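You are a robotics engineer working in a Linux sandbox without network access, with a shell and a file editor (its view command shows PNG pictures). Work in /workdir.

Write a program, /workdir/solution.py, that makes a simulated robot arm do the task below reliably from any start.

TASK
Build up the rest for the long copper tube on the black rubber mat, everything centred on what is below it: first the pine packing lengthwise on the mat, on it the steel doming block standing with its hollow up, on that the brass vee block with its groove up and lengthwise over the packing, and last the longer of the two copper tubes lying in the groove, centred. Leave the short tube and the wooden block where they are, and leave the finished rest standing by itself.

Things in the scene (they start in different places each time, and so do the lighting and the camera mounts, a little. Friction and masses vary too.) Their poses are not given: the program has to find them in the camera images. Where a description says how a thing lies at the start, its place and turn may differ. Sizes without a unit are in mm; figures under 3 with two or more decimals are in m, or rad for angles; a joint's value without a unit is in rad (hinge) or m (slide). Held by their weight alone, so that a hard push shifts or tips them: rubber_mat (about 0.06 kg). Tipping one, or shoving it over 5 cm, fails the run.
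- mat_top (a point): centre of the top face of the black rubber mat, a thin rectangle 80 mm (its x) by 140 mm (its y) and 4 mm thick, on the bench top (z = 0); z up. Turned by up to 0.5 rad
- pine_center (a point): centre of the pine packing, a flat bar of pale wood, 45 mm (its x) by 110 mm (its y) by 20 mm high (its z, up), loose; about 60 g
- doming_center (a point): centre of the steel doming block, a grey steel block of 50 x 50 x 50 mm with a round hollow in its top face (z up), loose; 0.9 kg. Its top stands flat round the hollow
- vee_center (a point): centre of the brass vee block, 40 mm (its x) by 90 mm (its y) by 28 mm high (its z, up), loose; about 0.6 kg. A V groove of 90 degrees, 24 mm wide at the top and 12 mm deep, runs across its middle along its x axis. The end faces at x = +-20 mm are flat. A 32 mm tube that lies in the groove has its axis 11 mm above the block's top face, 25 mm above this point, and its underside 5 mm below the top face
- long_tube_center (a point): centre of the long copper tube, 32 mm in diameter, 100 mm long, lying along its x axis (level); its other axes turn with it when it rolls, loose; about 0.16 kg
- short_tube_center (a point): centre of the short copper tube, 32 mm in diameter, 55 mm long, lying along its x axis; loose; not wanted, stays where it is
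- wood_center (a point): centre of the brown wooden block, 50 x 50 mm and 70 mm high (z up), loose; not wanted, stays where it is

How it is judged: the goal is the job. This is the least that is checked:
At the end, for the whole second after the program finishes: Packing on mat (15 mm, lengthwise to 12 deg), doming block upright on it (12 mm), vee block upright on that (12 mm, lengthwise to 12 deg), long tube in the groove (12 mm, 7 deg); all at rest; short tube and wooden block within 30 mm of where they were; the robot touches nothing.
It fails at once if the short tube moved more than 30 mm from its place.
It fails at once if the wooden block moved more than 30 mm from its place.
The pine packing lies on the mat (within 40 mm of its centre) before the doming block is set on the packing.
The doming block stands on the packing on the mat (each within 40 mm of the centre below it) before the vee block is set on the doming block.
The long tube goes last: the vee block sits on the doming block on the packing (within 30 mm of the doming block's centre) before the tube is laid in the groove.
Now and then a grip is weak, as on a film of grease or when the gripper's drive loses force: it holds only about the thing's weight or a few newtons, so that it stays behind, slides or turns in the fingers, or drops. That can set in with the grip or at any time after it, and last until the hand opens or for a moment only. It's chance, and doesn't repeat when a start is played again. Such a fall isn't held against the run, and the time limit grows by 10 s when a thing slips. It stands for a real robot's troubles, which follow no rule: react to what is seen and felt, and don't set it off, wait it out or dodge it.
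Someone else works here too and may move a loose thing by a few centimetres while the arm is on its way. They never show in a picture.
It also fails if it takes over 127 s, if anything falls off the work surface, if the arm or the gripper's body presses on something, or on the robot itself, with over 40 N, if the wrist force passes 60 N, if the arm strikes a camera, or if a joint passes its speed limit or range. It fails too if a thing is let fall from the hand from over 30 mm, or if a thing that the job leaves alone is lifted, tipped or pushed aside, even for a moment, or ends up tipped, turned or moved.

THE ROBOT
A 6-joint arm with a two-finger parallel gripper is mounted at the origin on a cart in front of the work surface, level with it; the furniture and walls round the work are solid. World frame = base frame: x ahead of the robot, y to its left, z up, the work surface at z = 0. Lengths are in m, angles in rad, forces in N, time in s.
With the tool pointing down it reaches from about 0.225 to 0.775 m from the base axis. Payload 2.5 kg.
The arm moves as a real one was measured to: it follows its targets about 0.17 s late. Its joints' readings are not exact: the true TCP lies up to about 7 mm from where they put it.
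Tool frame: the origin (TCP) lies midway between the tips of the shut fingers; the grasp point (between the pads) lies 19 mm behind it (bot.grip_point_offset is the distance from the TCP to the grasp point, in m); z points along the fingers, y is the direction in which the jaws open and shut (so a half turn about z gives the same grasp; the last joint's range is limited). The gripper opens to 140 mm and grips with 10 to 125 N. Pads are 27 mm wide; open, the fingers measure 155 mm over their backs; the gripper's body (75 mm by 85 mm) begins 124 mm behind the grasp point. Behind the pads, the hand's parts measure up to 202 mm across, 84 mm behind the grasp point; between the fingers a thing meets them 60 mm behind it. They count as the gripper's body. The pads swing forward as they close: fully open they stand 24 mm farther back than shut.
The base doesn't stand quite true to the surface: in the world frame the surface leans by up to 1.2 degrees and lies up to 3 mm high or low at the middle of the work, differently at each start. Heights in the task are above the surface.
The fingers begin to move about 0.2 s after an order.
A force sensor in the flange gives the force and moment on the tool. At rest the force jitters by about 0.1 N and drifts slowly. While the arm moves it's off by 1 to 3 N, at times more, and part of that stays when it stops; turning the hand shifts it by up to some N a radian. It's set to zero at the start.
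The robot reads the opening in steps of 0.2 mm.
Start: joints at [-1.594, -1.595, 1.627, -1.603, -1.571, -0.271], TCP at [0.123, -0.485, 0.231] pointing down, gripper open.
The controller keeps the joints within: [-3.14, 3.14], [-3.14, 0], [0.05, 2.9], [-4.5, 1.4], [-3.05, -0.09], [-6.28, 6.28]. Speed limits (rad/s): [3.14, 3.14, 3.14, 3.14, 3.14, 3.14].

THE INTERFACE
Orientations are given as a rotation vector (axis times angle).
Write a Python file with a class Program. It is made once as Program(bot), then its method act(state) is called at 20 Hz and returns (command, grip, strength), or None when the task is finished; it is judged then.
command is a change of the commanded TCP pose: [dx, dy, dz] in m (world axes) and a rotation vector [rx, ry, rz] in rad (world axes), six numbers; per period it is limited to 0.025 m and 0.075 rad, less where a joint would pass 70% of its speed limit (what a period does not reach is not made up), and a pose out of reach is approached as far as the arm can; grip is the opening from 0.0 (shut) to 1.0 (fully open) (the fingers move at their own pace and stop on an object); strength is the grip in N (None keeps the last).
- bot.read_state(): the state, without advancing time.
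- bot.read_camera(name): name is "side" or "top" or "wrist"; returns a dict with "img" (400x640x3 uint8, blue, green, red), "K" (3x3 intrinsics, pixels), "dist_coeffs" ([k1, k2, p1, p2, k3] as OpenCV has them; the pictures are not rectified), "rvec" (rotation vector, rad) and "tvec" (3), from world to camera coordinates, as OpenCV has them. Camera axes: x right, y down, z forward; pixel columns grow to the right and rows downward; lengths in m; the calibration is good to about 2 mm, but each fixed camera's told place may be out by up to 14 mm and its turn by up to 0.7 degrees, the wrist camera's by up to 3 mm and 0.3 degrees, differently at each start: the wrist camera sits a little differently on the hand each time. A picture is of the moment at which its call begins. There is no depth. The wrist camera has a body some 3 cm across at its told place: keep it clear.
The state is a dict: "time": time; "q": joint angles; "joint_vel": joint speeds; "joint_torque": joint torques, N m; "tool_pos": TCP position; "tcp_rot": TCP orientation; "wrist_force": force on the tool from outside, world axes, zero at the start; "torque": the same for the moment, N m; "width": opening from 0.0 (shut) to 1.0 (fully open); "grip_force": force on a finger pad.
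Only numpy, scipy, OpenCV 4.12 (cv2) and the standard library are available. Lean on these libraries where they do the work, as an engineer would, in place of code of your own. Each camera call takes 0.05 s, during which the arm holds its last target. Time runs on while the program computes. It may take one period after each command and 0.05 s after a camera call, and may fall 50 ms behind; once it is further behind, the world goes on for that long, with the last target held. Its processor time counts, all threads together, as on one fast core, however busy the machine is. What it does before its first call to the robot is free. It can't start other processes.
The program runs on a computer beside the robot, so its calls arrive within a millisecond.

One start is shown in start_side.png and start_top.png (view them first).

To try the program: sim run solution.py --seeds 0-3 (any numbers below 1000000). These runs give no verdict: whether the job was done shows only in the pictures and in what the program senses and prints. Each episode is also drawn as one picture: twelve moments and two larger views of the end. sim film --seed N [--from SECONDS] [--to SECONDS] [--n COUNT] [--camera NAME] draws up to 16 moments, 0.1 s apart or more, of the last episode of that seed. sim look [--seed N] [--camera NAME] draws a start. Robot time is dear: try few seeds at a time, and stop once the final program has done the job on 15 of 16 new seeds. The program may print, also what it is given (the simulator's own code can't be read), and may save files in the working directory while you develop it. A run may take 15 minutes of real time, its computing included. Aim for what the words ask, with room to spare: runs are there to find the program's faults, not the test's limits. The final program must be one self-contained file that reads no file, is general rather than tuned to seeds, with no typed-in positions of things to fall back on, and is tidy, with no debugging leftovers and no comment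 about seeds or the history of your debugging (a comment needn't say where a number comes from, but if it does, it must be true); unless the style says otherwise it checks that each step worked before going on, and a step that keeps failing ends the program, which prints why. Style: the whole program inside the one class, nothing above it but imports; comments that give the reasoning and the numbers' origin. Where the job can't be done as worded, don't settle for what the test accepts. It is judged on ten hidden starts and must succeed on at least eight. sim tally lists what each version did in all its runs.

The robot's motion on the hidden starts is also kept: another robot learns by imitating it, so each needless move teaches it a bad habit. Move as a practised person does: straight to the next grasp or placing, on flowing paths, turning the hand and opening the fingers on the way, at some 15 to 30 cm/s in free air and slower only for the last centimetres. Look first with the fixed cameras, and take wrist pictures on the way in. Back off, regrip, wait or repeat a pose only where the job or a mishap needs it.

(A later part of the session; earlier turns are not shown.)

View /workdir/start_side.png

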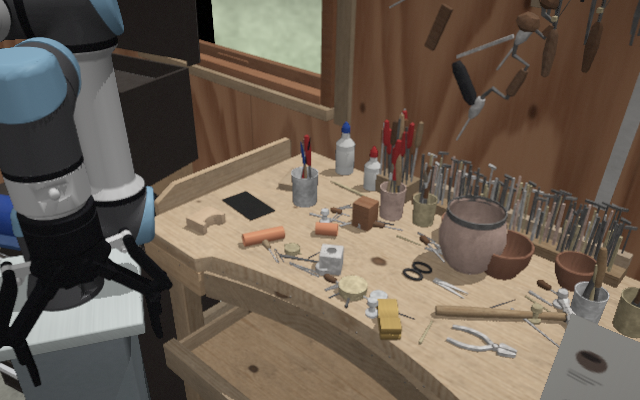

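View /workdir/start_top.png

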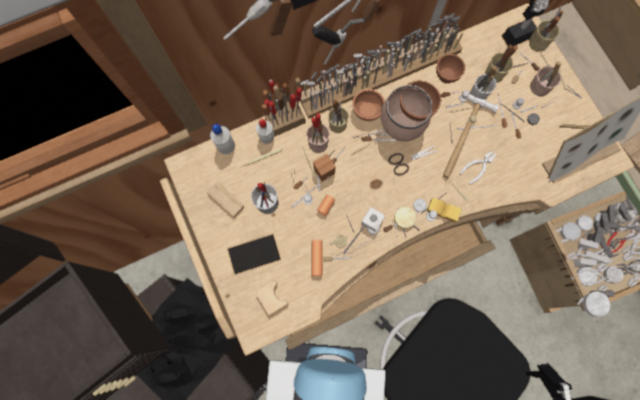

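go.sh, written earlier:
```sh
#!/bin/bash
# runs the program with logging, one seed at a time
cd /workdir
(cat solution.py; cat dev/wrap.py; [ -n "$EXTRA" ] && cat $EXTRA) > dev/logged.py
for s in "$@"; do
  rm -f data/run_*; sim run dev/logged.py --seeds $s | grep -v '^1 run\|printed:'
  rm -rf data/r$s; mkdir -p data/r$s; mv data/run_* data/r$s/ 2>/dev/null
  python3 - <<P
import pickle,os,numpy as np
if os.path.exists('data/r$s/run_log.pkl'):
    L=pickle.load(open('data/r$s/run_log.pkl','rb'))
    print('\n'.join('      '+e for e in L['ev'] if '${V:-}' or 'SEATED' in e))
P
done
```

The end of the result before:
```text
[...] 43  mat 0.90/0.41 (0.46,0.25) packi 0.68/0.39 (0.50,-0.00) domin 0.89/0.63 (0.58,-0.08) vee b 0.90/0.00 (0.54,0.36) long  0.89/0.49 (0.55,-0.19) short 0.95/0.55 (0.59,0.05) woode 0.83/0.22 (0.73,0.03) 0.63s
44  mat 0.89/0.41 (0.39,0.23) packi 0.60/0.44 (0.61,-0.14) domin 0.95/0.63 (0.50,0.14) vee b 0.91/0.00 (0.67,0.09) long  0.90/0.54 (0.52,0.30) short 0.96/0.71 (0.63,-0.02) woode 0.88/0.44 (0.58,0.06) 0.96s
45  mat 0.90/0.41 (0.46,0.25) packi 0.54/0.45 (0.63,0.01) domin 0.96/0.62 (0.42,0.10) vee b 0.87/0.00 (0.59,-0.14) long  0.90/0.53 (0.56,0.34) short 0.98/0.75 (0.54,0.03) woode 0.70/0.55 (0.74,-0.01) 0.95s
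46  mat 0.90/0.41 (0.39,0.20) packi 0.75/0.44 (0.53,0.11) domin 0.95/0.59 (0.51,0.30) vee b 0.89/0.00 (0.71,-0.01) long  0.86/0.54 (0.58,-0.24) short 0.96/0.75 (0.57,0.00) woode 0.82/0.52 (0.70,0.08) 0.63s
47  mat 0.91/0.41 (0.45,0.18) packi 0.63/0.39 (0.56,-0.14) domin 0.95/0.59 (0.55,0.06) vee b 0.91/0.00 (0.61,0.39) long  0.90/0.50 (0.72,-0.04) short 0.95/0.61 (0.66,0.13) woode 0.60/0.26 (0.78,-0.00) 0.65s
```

```bash
cd /workdir && cat > /tmp/e.py <<'E'
import sys; sys.path.insert(0,'dev'); from ed import rep
rep('''        # Nothing is sought beyond the arm's reach.
        within[np.hypot(*np.meshgrid(origin[0] + step * np.arange(columns), origin[1] + step * np.arange(rows))) > 0.785] = 0
''','''        if name in self.STACK:
            # What has to be handled lies within the arm's reach.
            within[np.hypot(*np.meshgrid(*(origin[k] + step * np.arange(free.shape[1 - k]) for k in (0, 1)))) > 0.785] = 0
''')
rep("(0.27, 0.47), yaws, 0.003)\n        if name !=","(0.28, 0.47), yaws, 0.003)\n        if name !=")
rep("area = ([0.54, 0,","area = ([0.55, 0,")
rep("true finds score 0.6 and more.","true finds scored 0.48 and more.")
E
python3 /tmp/e.py; OMP_NUM_THREADS=1 python3 dev/ttop.py "range(48)" | awk '{print $1,$(NF-2),$(NF-1)}' | column -c 160;  OMP_NUM_THREADS=1 python3 dev/tmap.py "[6,13,16,20,21,25,31,33,34,38,39,41,44,45,47]"
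```

```bash
cd /workdir && dev/go.sh 8 16 21 25 41
```

```text
6  | h0.12 b0.00 dy+1.6 c0.0/0.0 | h0.09 b0.00 dy+1.2 c0.0/0.0 g0.0 | h0.12 b0.05 dy+0.8 c0.0/0.0 | h0.10 b0.03 dy+0.8 c0.0/0.0 g0.0 | h0.12 b0.00 dy-0.3 c0.0/0.0 | h0.11 b0.00 dy-1.3 c0.0/0.0 g0.0 | h0.12 b0.00 dy+0.9 c0.2/0.0 | h0.14 b0.00 dy+0.7 c0.0/0.1 g0.0 45ms
13  | h0.12 b0.00 dy+0.5 c0.0/0.0 | h0.09 b0.00 dy-1.0 c0.0/0.1 g0.0 | h0.12 b0.05 dy+0.4 c0.1/0.0 | h0.10 b0.03 dy-0.4 c0.0/0.1 g0.0 | h0.12 b0.00 dy-0.7 c0.0/0.0 | h0.11 b0.05 dy+0.7 c0.0/0.0 g0.0 | h0.12 b0.00 dy-1.2 c0.0/0.0 | h0.14 b0.00 dy-0.4 c0.0/0.0 g0.0 3ms
16  | h0.12 b0.00 dy-0.5 c0.0/0.0 | h0.09 b0.00 dy+0.1 c0.0/0.0 g0.0 | h0.12 b0.00 dy+0.5 c0.0/0.0 | h0.10 b0.00 dy-0.5 c0.0/0.0 g0.0 | h0.12 b0.00 dy-0.3 c0.0/0.0 | h0.11 b0.03 dy+0.3 c0.0/0.0 g0.0 | h0.12 b0.00 dy+0.1 c0.0/0.0 | h0.14 b0.00 dy+1.4 c0.0/0.0 g0.0 2ms
20  | h0.12 b0.00 dy-1.2 c0.0/0.0 | h0.09 b0.08 dy+0.9 c0.0/0.1 g0.1 | h0.12 b0.00 dy-0.0 c0.1/0.0 | h0.10 b0.03 dy+0.0 c0.0/0.0 g0.0 | h0.12 b0.11 dy+0.0 c0.0/0.0 | h0.11 b0.11 dy-0.0 c0.0/0.1 g0.0 | h0.12 b0.00 dy-0.3 c0.0/0.0 | h0.14 b0.00 dy-1.3 c0.0/0.0 g0.0 3ms
21  | h0.12 b0.00 dy+1.3 c0.0/0.0 | h0.09 b0.00 dy+1.2 c0.0/0.0 g0.0 | h0.12 b0.00 dy+0.7 c0.0/0.0 | h0.10 b0.00 dy-0.7 c0.0/0.0 g0.0 | h0.12 b0.00 dy+0.4 c0.0/0.0 | h0.11 b0.00 dy-0.4 c0.0/0.0 g0.0 | h0.12 b0.03 dy+1.0 c0.0/0.0 | h0.14 b0.03 dy+0.5 c0.0/0.0 g0.0 8ms
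25  | h0.12 b0.00 dy+0.5 c0.0/0.0 | h0.09 b0.00 dy-0.9 c0.0/0.1 g0.0 | h0.12 b0.00 dy-0.3 c0.0/0.0 | h0.10 b0.00 dy+0.3 c0.0/0.0 g0.0 | h0.12 b0.00 dy-0.5 c0.0/0.0 | h0.11 b0.00 dy+0.5 c0.0/0.0 g0.0 | h0.12 b0.00 dy-2.4 c0.4/0.0 | h0.13 b0.00 dy+2.4 c0.0/0.0 g0.4 14ms
31  | h0.12 b0.05 dy+0.9 c0.0/0.0 | h0.09 b0.03 dy-1.2 c0.1/0.1 g0.0 | h0.12 b0.05 dy+0.0 c0.0/0.0 | h0.10 b0.05 dy+0.0 c0.0/0.1 g0.0 | h0.12 b0.11 dy+1.2 c0.0/0.0 | h0.11 b0.11 dy-1.2 c0.0/0.2 g0.0 | h0.12 b0.11 dy-1.4 c0.0/0.1 | h0.14 b0.08 dy-0.1 c0.0/0.1 g0.0 18ms
33  | h0.12 b0.00 dy-0.1 c0.0/0.0 | h0.09 b0.00 dy-0.4 c0.0/0.1 g0.0 | h0.12 b0.00 dy-0.1 c0.0/0.0 | h0.10 b0.00 dy+0.1 c0.0/0.0 g0.0 | h0.12 b0.00 dy-1.4 c0.0/0.0 | h0.11 b0.00 dy+1.4 c0.0/0.0 g0.0 | h0.12 b0.00 dy+1.4 c0.0/0.0 | h0.13 b0.00 dy-1.4 c0.0/0.0 g0.4 7ms
34  | h0.12 b0.00 dy-0.4 c0.0/0.0 | h0.09 b0.00 dy+0.3 c0.0/0.1 g0.0 | h0.12 b0.00 dy-0.4 c0.0/0.0 | h0.10 b0.00 dy+0.4 c0.0/0.0 g0.0 | h0.12 b0.00 dy+0.0 c0.0/0.0 | h0.11 b0.00 dy-0.0 c0.0/0.1 g0.1 | h0.12 b0.00 dy+0.1 c0.0/0.0 | h0.14 b0.00 dy+1.4 c0.0/0.1 g0.0 7ms
38  | h0.12 b0.00 dy+0.4 c0.0/0.0 | h0.09 b0.03 dy-0.5 c0.0/0.0 g0.0 | h0.12 b0.00 dy-0.4 c0.0/0.0 | h0.10 b0.00 dy+0.4 c0.0/0.0 g0.1 | h0.12 b0.00 dy-0.4 c0.0/0.0 | h0.11 b0.00 dy+0.4 c0.0/0.0 g0.0 | h0.12 b0.00 dy-0.7 c0.0/0.0 | h0.14 b0.08 dy-0.9 c0.0/0.0 g0.0 8ms
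39  | h0.12 b0.00 dy-1.2 c0.0/0.0 | h0.09 b0.03 dy+0.8 c0.0/0.1 g0.0 | h0.12 b0.11 dy-1.6 c0.0/0.0 | h0.10 b0.03 dy+0.0 c0.0/0.0 g0.0 | h0.12 b0.00 dy+1.7 c0.0/0.0 | h0.11 b0.11 dy-0.1 c0.0/0.1 g0.0 | h0.12 b0.03 dy-0.3 c0.1/0.0 | h0.14 b0.03 dy-1.3 c0.0/0.0 g0.0 9ms
41  | h0.12 b0.00 dy-0.8 c0.0/0.0 | h0.09 b0.00 dy+0.8 c0.0/0.0 g0.0 | h0.12 b0.00 dy-0.5 c0.0/0.0 | h0.10 b0.03 dy+0.5 c0.0/0.0 g0.0 | h0.12 b0.00 dy-0.3 c0.0/0.0 | h0.11 b0.00 dy+0.3 c0.0/0.0 g0.0 | h0.12 b0.00 dy-1.3 c0.0/0.0 | h0.14 b0.00 dy-0.3 c0.0/0.0 g0.0 2ms
44  | h0.12 b0.00 dy-0.8 c0.0/0.0 | h0.09 b0.03 dy+1.0 c0.0/0.0 g0.0 | h0.12 b0.00 dy-0.8 c0.0/0.0 | h0.10 b0.00 dy+0.8 c0.0/0.0 g0.0 | h0.12 b0.03 dy-1.3 c0.0/0.0 | h0.11 b0.05 dy+1.3 c0.0/0.1 g0.0 | h0.12 b0.00 dy-1.6 c0.0/0.0 | h0.14 b0.00 dy-0.0 c0.0/0.0 g0.0 2ms
45  | h0.12 b0.00 dy-0.9 c0.1/0.0 | h0.09 b0.03 dy+0.9 c0.0/0.1 g0.1 | h0.12 b0.00 dy+0.5 c0.0/0.0 | h0.10 b0.00 dy-0.5 c0.0/0.0 g0.0 | h0.12 b0.00 dy+0.7 c0.0/0.0 | h0.11 b0.03 dy-0.7 c0.0/0.1 g0.0 | h0.12 b0.00 dy+0.1 c0.2/0.0 | h0.14 b0.00 dy+1.4 c0.0/0.0 g0.0 27ms
47  | h0.12 b0.00 dy+0.1 c0.0/0.0 | h0.09 b0.00 dy-0.8 c0.0/0.0 g0.0 | h0.12 b0.00 dy+0.5 c0.0/0.0 | h0.10 b0.00 dy-0.5 c0.0/0.0 g0.0 | h0.12 b0.03 dy-1.4 c0.0/0.0 | h0.11 b0.03 dy+1.4 c0.0/0.0 g0.0 | h0.12 b0.00 dy-0.4 c0.9/0.0 | h0.13 b0.00 dy+0.4 c0.0/0.0 g0.4 9ms
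bash: column: command not found
```

```text
seed 8: ran (27.41 s, 0.61 s of it while the program computed)
  peaks (forces smoothed over 0.04 s; joint_speed as a share of its limit): {'wrist_N': 16.49, 'joint_speed': 0.48}; upsets: ['pine_packing was moved 16 mm at 2.8 s']
    The rest is built.
seed 8 drawn, picture: /workdir/pics/film_80_8.png
      9.16   SEATED packing [0.2, -0.2, -1.6, -3.0] touch -2.4
      14.21   SEATED doming block [-0.1, -0.2, -1.0, 1.6] touch -1.7
      20.36   SEATED vee block [-0.0, -0.4, -0.3, 1.8] touch -0.8
      26.11   SEATED long tube [-0.1, -1.0, -1.1, 8.7] touch -0.6
seed 16: ran (29.52 s, 1.07 s of it while the program computed)
  peaks (forces smoothed over 0.04 s; joint_speed as a share of its limit): {'wrist_N': 12.15, 'joint_speed': 0.29}; upsets: ['pine_packing was moved 20 mm at 2.7 s']
    The rest is built.
seed 16 drawn, picture: /workdir/pics/film_81_16.png
      10.02   SEATED packing [0.0, -0.2, -3.6, -0.0] touch -4.1
      16.12   SEATED doming block [-0.4, -0.4, -1.6, 3.9] touch -2.6
      21.87   SEATED vee block [-0.1, -0.3, -0.5, -1.1] touch -0.9
      28.22   SEATED long tube [0.4, 0.0, -2.3, -2.5] touch -1.9
seed 21: ran (28.27 s, 0.97 s of it while the program computed)
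  peaks (forces smoothed over 0.04 s; joint_speed as a share of its limit): {'wrist_N': 16.34, 'joint_speed': 0.45}
    The rest is built.
seed 21 drawn, picture: /workdir/pics/film_82_21.png
      8.82   SEATED packing [0.2, 0.4, 0.7, 2.8] touch -1.6
      14.32   SEATED doming block [-0.4, 0.2, -1.0, 1.1] touch -1.7
      20.77   SEATED vee block [-0.2, 0.3, -1.6, -0.5] touch -2.9
      26.98   SEATED long tube [0.1, 0.3, -2.0, -3.6] touch -0.9
seed 25: ran (32.3 s, 1.1 s of it while the program computed)
  peaks (forces smoothed over 0.04 s; joint_speed as a share of its limit): {'wrist_N': 19.17, 'joint_speed': 0.39}
    The rest is built.
seed 25 drawn, picture: /workdir/pics/film_83_25.png
      8.85   SEATED packing [0.0, -0.3, -1.6, 1.3] touch -2.9
      14.15   SEATED doming block [-0.4, -0.9, 0.3, 0.5] touch -1.2
      21.70   SEATED vee block [-0.0, -0.3, -0.7, -2.8] touch -0.5
      31.00   SEATED long tube [0.0, -0.1, -1.4, 4.1] touch -1.7
seed 41: ran (31.68 s, 0.88 s of it while the program computed)
  peaks (forces smoothed over 0.04 s; joint_speed as a share of its limit): {'wrist_N': 47.33, 'joint_speed': 0.39}; upsets: ['pine_packing was moved 15 mm at 2.7 s']
    24.4 s: the long tube is not in the fingers.
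    The rest is built.
seed 41 drawn, picture: /workdir/pics/film_84_41.png
      8.63   SEATED packing [-0.1, 0.0, -3.2, -3.1] touch -3.3
      14.03   SEATED doming block [0.2, -1.7, 5.8, 3.7] touch 20.3
      21.33   SEATED vee block [-0.3, -0.0, -3.0, 1.5] touch -2.5
      30.38   SEATED long tube [0.2, -0.0, -2.2, 2.9] touch -2.2
```

```bash
cd /workdir && python3 - <<'E'
import sys; sys.path.insert(0,'dev'); from lg import load
print('\n'.join(load(41,False)[0]['ev']))
E
python3 dev/show.py 41 10.3 14.2 sfp
```

View /workdir/pics/c.png

View /workdir/pics/film_84_41.png

```text
0.00 fly None [122.6, -484.7, 231.2, -1323.0] [531.4, -58.0, 4.6, -2094.4] bow [-0.0, 0.0] h 0.115 len 0.59 cost 1.56 namespace(turn=0.0, span=0.045, play=0.03, cost=0.0)
4.08   end touch False hand-goal [0.3, 0.0, 11.2] goal [550.9, -79.5, 8.5, -2037.1] inhand 
4.43 fly packing [550.9, -79.5, 8.5, -2037.1] [406.3, 191.2, 20.6, -1309.0] bow [-0.0, -0.0] h 0.090 len 0.31 cost 0.60 namespace(turn=0.0, span=0.045, play=0.03, cost=0.0)
7.98   end touch True hand-goal [-0.1, 0.0, -3.3] goal [403.4, 190.8, 10.1, -1239.4] inhand [0.5, 0.0, 6.5, 0.0, -8.6]
8.63   SEATED packing [-0.1, 0.0, -3.2, -3.1] touch -3.3
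8.63 fly None [403.4, 190.8, 60.0, -1239.4] [659.1, -77.8, 22.2, -1828.5] bow [0.0, 0.0] h 0.115 len 0.37 cost 1.43 namespace(turn=0.0, span=0.05, play=0.03, cost=0.0)
10.83   end touch False hand-goal [-0.2, 0.1, 11.2] goal [659.0, -77.8, 20.9, -1832.2] inhand 
11.18 fly doming block [659.0, -77.8, 20.9, -1832.2] [403.4, 190.3, 38.2, -1242.5] bow [-18.1, -17.2] h 0.098 len 0.37 cost 0.70 namespace(turn=0.0, span=0.05, play=0.03, cost=0.0)
13.38   end touch True hand-goal [1.8, -3.8, 20.3] goal [403.5, 190.1, 40.0, -1242.1] inhand [-0.1, 0.0, 10.1, 0.0, -17.4]
14.03   SEATED doming block [0.2, -1.7, 5.8, 3.7] touch 20.3
14.03 fly None [403.5, 190.1, 113.5, -1242.1] [593.5, -246.0, 13.6, -1482.1] bow [0.0, 0.0] h 0.115 len 0.48 cost 1.66 namespace(turn=0.0, span=0.04, play=0.03, cost=0.0)
16.58   end touch False hand-goal [-0.0, 0.1, 11.6] goal [590.4, -245.7, 16.2, -1491.0] inhand 
16.93 fly vee block [590.4, -245.7, 16.2, -1491.0] [403.6, 188.6, 82.6, -1242.1] bow [-0.0, -0.0] h 0.113 len 0.47 cost 0.82 namespace(turn=0.0, span=0.04, play=0.03, cost=0.0)
20.73   end touch True hand-goal [-0.4, -0.1, -2.5] goal [403.4, 189.2, 83.3, -1242.1] inhand [0.2, 0.0, 7.4, 0.0, -28.8]
21.33   SEATED vee block [-0.3, -0.0, -3.0, 1.5] touch -2.5
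21.33 fly None [403.4, 189.2, 124.3, -1242.1] [501.2, 317.3, 9.4, -2618.0] bow [-0.0, 0.0] h 0.122 len 0.39 cost 1.37 namespace(turn=0.0, span=0.032, play=0.03, cost=0.0)
23.63   end touch False hand-goal [0.1, 0.1, 11.1] goal [501.7, 320.3, 8.2, -2598.4] inhand 
23.98 fly long tube [501.7, 320.3, 8.2, -2598.4] [403.1, 188.9, 107.6, -2811.4] bow [0.0, -0.0] h 0.138 len 0.16 cost 0.58 namespace(turn=0.0, span=0.032, play=0.03, cost=0.0)
25.23 fly None [501.7, 320.3, 161.3, -2598.4] [503.5, 321.7, 7.3, -2598.0] bow [-0.0, 0.0] h 0.122 len 0.00 cost 0.95 namespace(turn=0.0, span=0.032, play=0.03, cost=0.0)
26.38   end touch False hand-goal [0.1, 0.0, 10.9] goal [502.9, 321.5, 7.6, -2598.3] inhand 
26.73 fly long tube [502.9, 321.5, 7.6, -2598.3] [403.1, 188.9, 107.6, -2811.4] bow [0.0, -0.0] h 0.138 len 0.17 cost 0.58 namespace(turn=0.0, span=0.032, play=0.03, cost=0.0)
29.53   end touch True hand-goal [0.0, -0.1, -2.2] goal [405.8, 188.4, 107.6, -2813.2] inhand [0.7, 0.0, 7.7, 0.0, -4.0]
30.38   SEATED long tube [0.2, -0.0, -2.2, 2.9] touch -2.2
10.33 doming block [ 0.64  -0.057  0.104 -1.789] [ 659.   -77.8   32.2 1314.8] sight 0.97 match 1.00
10.53 doming block [ 0.656 -0.074  0.073 -1.827] [ 658.9  -77.6   31.8 1312.1] sight 1.00 match 1.00
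10.53 wooden block [ 0.656 -0.074  0.073 -1.827] [713.4  -0.9  39.4 581.5] sight 0.50 match 1.00
11.28 doming block [ 0.659 -0.078  0.022 -1.832] [  659.3   -77.8    31.9 -1821.9   -21.4] sight 0.65 match 1.00
11.48 doming block [ 0.658 -0.078  0.031 -1.832] [  658.2   -77.6    41.2 -1822.8   -21. ] sight 0.65 match 1.00
11.68 doming block [ 0.657 -0.076  0.062 -1.829] [  656.8   -76.4    71.7 -1818.7   -20. ] sight 0.65 match 1.00
11.88 doming block [ 0.641 -0.066  0.089 -1.799] [  641.3   -65.5    98.9 -1789.6   -19.4] sight 0.65 match 1.00
12.08 doming block [ 0.607 -0.041  0.096 -1.734] [  606.2   -40.    105.9 -1688.2   -43. ] sight 0.65 match 0.58
12.28 doming block [ 0.566 -0.009  0.098 -1.651] [  564.8    -7.6   108.  -1622.    -31.1] sight 0.65 match 0.50
12.28 wooden block [ 0.566 -0.009  0.098 -1.651] [714.9  -1.   39.1 581.2] sight 0.88 match 1.00
12.48 doming block [ 0.526  0.027  0.098 -1.567] [  525.7    27.7   109.8 -1550.3   -23. ] sight 0.62 match 0.69
12.68 doming block [ 0.49   0.066  0.098 -1.482] [  488.6    67.4   106.6 -1436.    -34.4] sight 0.65 match 0.58
12.68 packing [ 0.49   0.066  0.098 -1.482] None
12.88 doming block [ 0.457  0.108  0.098 -1.397] [  455.8   109.5   107.4 -1339.7   -35.7] sight 0.65 match 0.67
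12.88 packing [ 0.457  0.108  0.098 -1.397] None
13.08 doming block [ 0.429  0.151  0.091 -1.316] [  427.5   151.7   102.  -1282.3   -14.6] sight 0.65 match 0.58
13.08 packing [ 0.429  0.151  0.091 -1.316] None
13.08 packing [ 0.429  0.151  0.091 -1.316] [  359.8   132.3     7.9 -1220.4] sight 0.65 match 0.40
13.28 doming block [ 0.41   0.179  0.069 -1.262] [  408.5   180.7    77.2 -1225.8   -46.2] sight 0.65 match 0.50
13.28 packing [ 0.41   0.179  0.069 -1.262] [  402.6   189.8    12.  -1221. ] sight 0.41 match 0.83
13.28 packing [ 0.41   0.179  0.069 -1.262] [  361.4   131.     10.8 -1200.3] sight 0.72 match 0.14
13.73 doming block [ 0.403  0.19   0.06  -1.242] [  403.8   187.1    61.7 -1241.1] sight 1.00 match 0.75
13.73 doming block [ 0.403  0.19   0.06  -1.242] [  403.3   188.6    52.5 -1223.4] sight 1.00 match 0.50
13.93 doming block [ 0.403  0.19   0.071 -1.242] [  403.5   189.8    49.9 -1239.6] sight 1.00 match 1.00
10.33 [639.5 -56.6 104.1] [  659.    -77.7    61.7 -1833.3] w 80.0 g 0.0 [ 0.3 -0.6  0.6] [-0.03 -0.07 -0.01] [ 0.5  0.   6.5  0.  -8.6]
10.43 [649.8 -67.7  89.4] [  659.1   -77.8    53.1 -1833.4] w 80.0 g 0.0 [-0.  -0.9 -0.7] [-0.11 -0.08  0.  ] [ 0.5  0.   6.5  0.  -8.6]
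10.48 [653.2 -71.4  81.7] [  659.1   -77.8    42.5 -1833.4] w 80.0 g 0.0 [ 0.4 -0.6  0.5] [-0.05 -0.12  0.  ] [ 0.5  0.   6.5  0.  -8.6]
10.53 [655.7 -74.   72.7] [  659.    -77.8    34.6 -1832.2] w 80.0 g 0.0 [ 0.5 -0.5 -0. ] [-0.07 -0.1  -0.  ] [ 0.5  0.   6.5  0.  -8.6]
10.63 [657.9 -76.6  54.9] [  659.    -77.8    30.7 -1832.2] w 80.0 g 0.0 [-0.1 -0.2 -1.9] [-0.   -0.05 -0.  ] [ 0.5  0.   6.5  0.  -8.6]
10.68 [658.4 -77.2  48.2] [  659.    -77.8    25.9 -1832.2] w 80.0 g 0.0 [ 0.5 -0.2 -0. ] [-0.01 -0.05 -0.  ] [ 0.5  0.   6.5  0.  -8.6]
10.73 [658.7 -77.5  42.2] [  659.    -77.8    24.7 -1832.2] w 80.0 g 0.0 [ 0.   0.  -0.1] [ 0.01 -0.04 -0.01] [ 0.5  0.   6.5  0.  -8.6]
10.78 [658.8 -77.6  36.8] [  659.    -77.8    22.5 -1832.2] w 80.0 g 0.0 [ 0.5 -0.1 -0.5] [ 0.01 -0.05 -0.  ] [ 0.5  0.   6.5  0.  -8.6]
10.83 [658.8 -77.7  32.1] [  659.    -77.8    20.9 -1832.2] w 80.0 g 0.0 [ 0.1 -0.4 -0.1] [ 0.   -0.03  0.  ] [ 0.5  0.   6.5  0.  -8.6]
10.88 [658.8 -77.7  28.6] [  659.    -77.8    20.9 -1832.2] w 80.0 g 0.0 [ 0.7 -0.2  0. ] [ 0.01 -0.05 -0.  ] [ 0.5  0.   6.5  0.  -8.6]
10.93 [658.9 -77.8  25.8] [  659.    -77.8    20.9 -1832.2] w 80.0 g 0.0 [ 0.1 -0.2 -0.1] [ 0.01 -0.04 -0.01] [ 0.5  0.   6.5  0.  -8.6]
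10.98 [658.9 -77.8  23.8] [  659.    -77.8    20.9 -1832.2] w 80.0 g 0.0 [-0.  -0.2  0.1] [ 0.01 -0.03 -0.  ] [ 0.5  0.   6.5  0.  -8.6]
11.03 [658.9 -77.8  22.5] [  659.    -77.8    20.9 -1832.2] w 80.0 g 0.0 [ 0.4 -0.2  0.3] [ 0.02 -0.04  0.  ] [ 0.5  0.   6.5  0.  -8.6]
11.08 [658.9 -77.8  21.8] [  659.    -77.8    20.9 -1832.2] w 70.1 g 0.0 [ 0.1 -0.5  0.2] [ 0.02 -0.04 -0.01] [ 0.5  0.   6.5  0.  -8.6]
11.13 [658.9 -77.8  21.4] [  659.    -77.8    20.9 -1832.2] w 57.6 g 0.0 [0.3 0.2 0. ] [ 0.01 -0.05 -0.  ] [ 0.5  0.   6.5  0.  -8.6]
11.18 [659.1 -77.9  21.5] [  659.    -77.8    22.4 -1832.2] w 48.7 g 42.1 [ 4.4 -2.5 -0.5] [-0.69 -1.33  0.01] [-0.   0.  11.2  0.   0. ]
11.23 [659.3 -77.9  21.5] [  659.    -77.8    28.1 -1832.2] w 48.7 g 43.1 [-0.7  0.2  4.5] [ 0.07 -0.04  0.01] [-0.   0.  11.2  0.   0. ]
11.28 [659.3 -77.9  21.7] [  659.    -77.8    37.1 -1832.2] w 48.7 g 42.5 [ 2.2 -0.7 -2.5] [-0.19 -0.83 -0.  ] [-0.   0.  10.8  0.  -8.6]
11.38 [658.2 -77.6  23.6] [  659.    -77.8    44.6 -1832.2] w 48.7 g 41.9 [ 0.1 -0.2 -9.8] [-0.06 -0.13 -0.  ] [-0.   0.  10.8  0.  -8.6]
11.43 [658.1 -77.5  26.3] [  659.    -77.8    59.2 -1832.2] w 48.7 g 41.9 [  0.1  -0.6 -11.4] [-0.04 -0.05 -0.01] [-0.   0.  10.8  0.  -8.6]
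11.48 [658.  -77.5  30.9] [  656.2   -75.9    73.8 -1826.9] w 48.7 g 41.9 [  0.6  -0.1 -10.9] [-0.07 -0.15  0.  ] [ -0.    0.   10.6   0.  -13.5]
11.58 [658.4 -77.6  45.6] [  653.    -73.7    81.6 -1821. ] w 48.7 g 42.0 [ 1.4 -0.3 -8.4] [-0.13 -0.36  0.01] [ -0.    0.   10.6   0.  -13.5]
11.63 [658.  -77.3  53.2] [  645.5   -68.6    90.7 -1806.8] w 48.7 g 41.9 [  0.6  -0.8 -11. ] [-0.16 -0.22 -0.01] [ -0.    0.   10.6   0.  -13.5]
11.68 [656.6 -76.5  61.8] [  635.2   -61.5    96.3 -1787.3] w 48.7 g 41.9 [ 1.1 -0.6 -9.7] [-0.2  -0.36  0.  ] [ -0.1   0.   10.3   0.  -16.1]
11.78 [651.  -72.4  78.4] [  627.2   -55.9    98.  -1772. ] w 48.7 g 42.0 [ 1.  -0.  -6.6] [-0.05 -0.28  0.  ] [ -0.1   0.   10.3   0.  -16.1]
11.83 [647.  -69.7  84.3] [  612.4   -45.4    98.2 -1743.7] w 48.7 g 42.0 [ 1.4 -1.1 -8.2] [-0.34 -0.44 -0.  ] [ -0.1   0.   10.3   0.  -16.1]
11.88 [641.2 -65.7  89.1] [  596.    -33.4    98.2 -1711.8] w 48.7 g 42.0 [ 1.8 -1.3 -8.2] [-0.3  -0.48 -0.01] [ -0.1   0.   10.1   0.  -17.4]
11.98 [625.4 -54.5  95. ] [  585.2   -25.3    98.2 -1690.5] w 48.7 g 40.0 [ 2.8 -0.1 -3.3] [ 0.02 -0.69 -0.01] [ -0.1   0.   10.1   0.  -17.4]
12.03 [617.5 -48.8  96.5] [  569.3   -12.7    98.2 -1658.6] w 48.1 g 39.9 [ 2.2 -1.5 -3.2] [-0.27 -0.61  0.  ] [ -0.1   0.   10.1   0.  -17.4]
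12.08 [606.9 -41.4  96.5] [  553.9     0.2    98.2 -1626.7] w 46.9 g 61.5 [ 0.5 -1.3 -8.7] [-0.19 -0.14 -0.  ] [ -0.1   0.   10.1   0.  -17.4]
12.18 [585.5 -24.8  97.4] [  543.8     9.1    98.2 -1605.5] w 46.9 g 61.6 [ -1.9   1.7 -10.1] [ 0.33  0.2  -0.01] [ -0.1   0.   10.1   0.  -17.4]
12.23 [576.  -17.5  97.6] [  529.2    22.7    98.2 -1573.6] w 46.9 g 61.6 [ 0.3 -2.3 -8.9] [-0.38 -0.31 -0.  ] [ -0.1   0.   10.1   0.  -17.4]
12.28 [565.8  -9.1  97.7] [  515.     36.9    98.2 -1541.7] w 46.9 g 61.6 [ 1.4 -2.2 -8.9] [-0.24 -0.26  0.01] [ -0.1   0.   10.1   0.  -17.4]
12.38 [544.5   9.4  97.7] [  505.9    46.6    98.2 -1520.5] w 46.9 g 61.6 [-1.6  1.  -8.8] [ 0.36  0.25 -0.  ] [ -0.1   0.   10.1   0.  -17.4]
12.43 [535.6  17.5  97.8] [  492.6    61.6    98.2 -1488.6] w 46.9 g 61.6 [ 0.6 -1.6 -9.1] [-0.42 -0.26  0.01] [ -0.1   0.   10.1   0.  -17.4]
12.48 [526.1  26.7  97.8] [  479.8    77.1    98.2 -1456.7] w 46.9 g 61.6 [ 0.1 -0.9 -9.3] [-0.25 -0.2   0.  ] [ -0.1   0.   10.1   0.  -17.4]
12.58 [506.6  47.   97.7] [  471.6    87.7    98.2 -1435.4] w 46.9 g 61.6 [-1.7  2.  -8.9] [ 0.35  0.24 -0.01] [ -0.1   0.   10.1   0.  -17.4]
12.63 [498.5  55.9  97.8] [  459.5   103.9    98.2 -1403.5] w 46.9 g 61.6 [ 0.2 -1.9 -8.5] [-0.43 -0.24  0.  ] [ -0.1   0.   10.1   0.  -17.4]
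12.68 [489.9  66.   97.8] [  447.9   120.5    98.2 -1371.7] w 46.9 g 61.6 [ 1.  -1.8 -8.8] [-0.27 -0.18  0.01] [ -0.1   0.   10.1   0.  -17.4]
12.78 [472.3  88.   97.7] [  440.4   131.8    98.2 -1350.4] w 46.9 g 61.6 [-0.8  0.9 -8.6] [ 0.36  0.22 -0.02] [ -0.1   0.   10.1   0.  -17.4]
12.83 [465.   97.6  97.7] [  429.4   148.5    94.8 -1319.1] w 46.9 g 61.6 [ 0.3 -2.1 -9.6] [-0.44 -0.23 -0.01] [ -0.1   0.   10.1   0.  -17.4]
12.88 [457.1 108.4  97.7] [  420.5   162.6    88.  -1293.1] w 46.9 g 61.6 [ 1.2 -1.6 -9.4] [-0.26 -0.12  0.  ] [ -0.1   0.   10.1   0.  -17.4]
12.98 [441.2 131.7  96.1] [  415.7   170.4    82.  -1278.8] w 46.9 g 61.6 [-0.9  1.  -8.5] [ 0.44  0.35 -0.01] [ -0.1   0.   10.1   0.  -17.4]
13.03 [434.9 141.2  94.3] [  409.9   179.8    70.9 -1261.6] w 46.9 g 61.6 [ 0.1 -0.7 -7.2] [-0.18 -0.14  0.  ] [ -0.1   0.   10.1   0.  -17.4]
13.08 [428.6 150.9  90.9] [  405.9   186.2    63.3 -1249.8] w 46.9 g 61.6 [-0.3 -0.2 -6.8] [0.03 0.05 0.  ] [ -0.1   0.   10.1   0.  -17.4]
13.18 [417.2 168.2  79.7] [  404.3   188.8    59.5 -1245. ] w 46.9 g 61.6 [-1.9  1.4 -9.5] [ 0.38  0.34 -0.01] [ -0.1   0.   10.1   0.  -17.4]
13.23 [413.3 174.2  74.5] [  403.4   190.2    54.9 -1242.5] w 46.9 g 61.6 [-1.2 -0.2 -8.6] [ 0.08 -0.02  0.  ] [ -0.1   0.   10.1   0.  -17.4]
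13.28 [409.9 179.4  69.2] [  403.5   190.1    51.5 -1242.1] w 46.9 g 61.6 [-0.6  0.9 -9.1] [ 0.19  0.09 -0.01] [ -0.1   0.   10.1   0.  -17.4]
13.38 [405.2 186.3  60.3] [  403.5   190.1    60.3 -1242.1] w 46.9 g 63.9 [-6.6  4.7 13.9] [ 0.98  1.68 -0.05] [ -0.1   0.   10.1   0.  -17.4]
13.43 [405.8 188.1  58.9] [  403.5   190.1    60.3 -1242.1] w 46.9 g 67.3 [-10.3  -1.2  53.7] [-1.53  3.48 -0.08] [ -0.1   0.   10.1   0.  -17.4]
13.48 [406.3 188.6  59.1] [  403.5   190.1    60.3 -1242.1] w 46.9 g 65.6 [-2.6 -7.6 34.3] [-3.25  0.94 -0.09] [ -0.1   0.   10.1   0.  -17.4]
13.53 [405.7 189.   59.5] [  403.5   190.1    60.3 -1242.1] w 46.9 g 63.6 [ 2.9 -3.  11.5] [-1.37 -1.13  0.04] [ -0.1   0.   10.1   0.  -17.4]
13.58 [404.9 189.5  59.7] [  403.5   190.1    60.3 -1242.1] w 46.9 g 62.9 [ 1.5 -1.5  3.9] [-0.74 -0.85  0.04] [ -0.1   0.   10.1   0.  -17.4]
13.63 [403.8 189.9  59.6] [  403.5   190.1    61.8 -1242.1] w 56.8 g 0.0 [-0.6 -0.5  0.3] [ 0.01  0.05 -0.01] [ -0.1   0.   10.1   0.  -17.4]
13.68 [403.6 190.   59.8] [  403.5   190.1    67.4 -1242.1] w 68.4 g 0.0 [ 0.  -0.5  0. ] [-0.   -0.03 -0.  ] [ -0.1   0.   10.1   0.  -17.4]
13.73 [403.5 190.1  60.3] [  403.5   190.1    76.4 -1242.1] w 69.9 g 0.0 [ 0.  -0.8 -0.2] [ 0.02 -0.04 -0.  ] [ -0.1   0.   10.1   0.  -17.4]
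13.83 [403.4 190.1  63.7] [  403.5   190.1    83.9 -1242.1] w 69.9 g 0.0 [ 0.2 -0.8 -0.1] [ 0.01 -0.04 -0.  ] [ -0.1   0.   10.1   0.  -17.4]
13.88 [403.3 190.1  66.6] [  403.5   190.1    98.5 -1242.1] w 69.9 g 0.0 [-0.6 -0.4 -1.1] [-0. -0. -0.] [ -0.1   0.   10.1   0.  -17.4]
13.93 [403.3 190.1  71.3] [  403.5   190.1   113.5 -1242.1] w 69.9 g 0.0 [-0.3 -0.8 -1.5] [-0.   -0.02 -0.  ] [ -0.1   0.   10.1   0.  -17.4]
14.03 [403.7 190.2  86. ] [  404.1   188.7   120.5 -1242.9] w 69.9 g 0.0 [-0.6 -0.5  0.1] [ 0.01 -0.05  0.  ] [ -0.1   0.   10.1   0.  -17.4]
14.08 [403.6 190.1  93.5] [  406.3   183.6   124.3 -1245.7] w 69.9 g 0.0 [-0.  -0.4 -0.8] [ 0.    0.02 -0.  ] [ -0.1   0.   10.1   0.  -17.4]
14.13 [403.9 189.9 102.2] [  409.9   175.3   121.3 -1250.3] w 69.9 g 0.0 [-0.6  0.1 -0.2] [ 0.09  0.02 -0.01] [ -0.1   0.   10.1   0.  -17.4]
```

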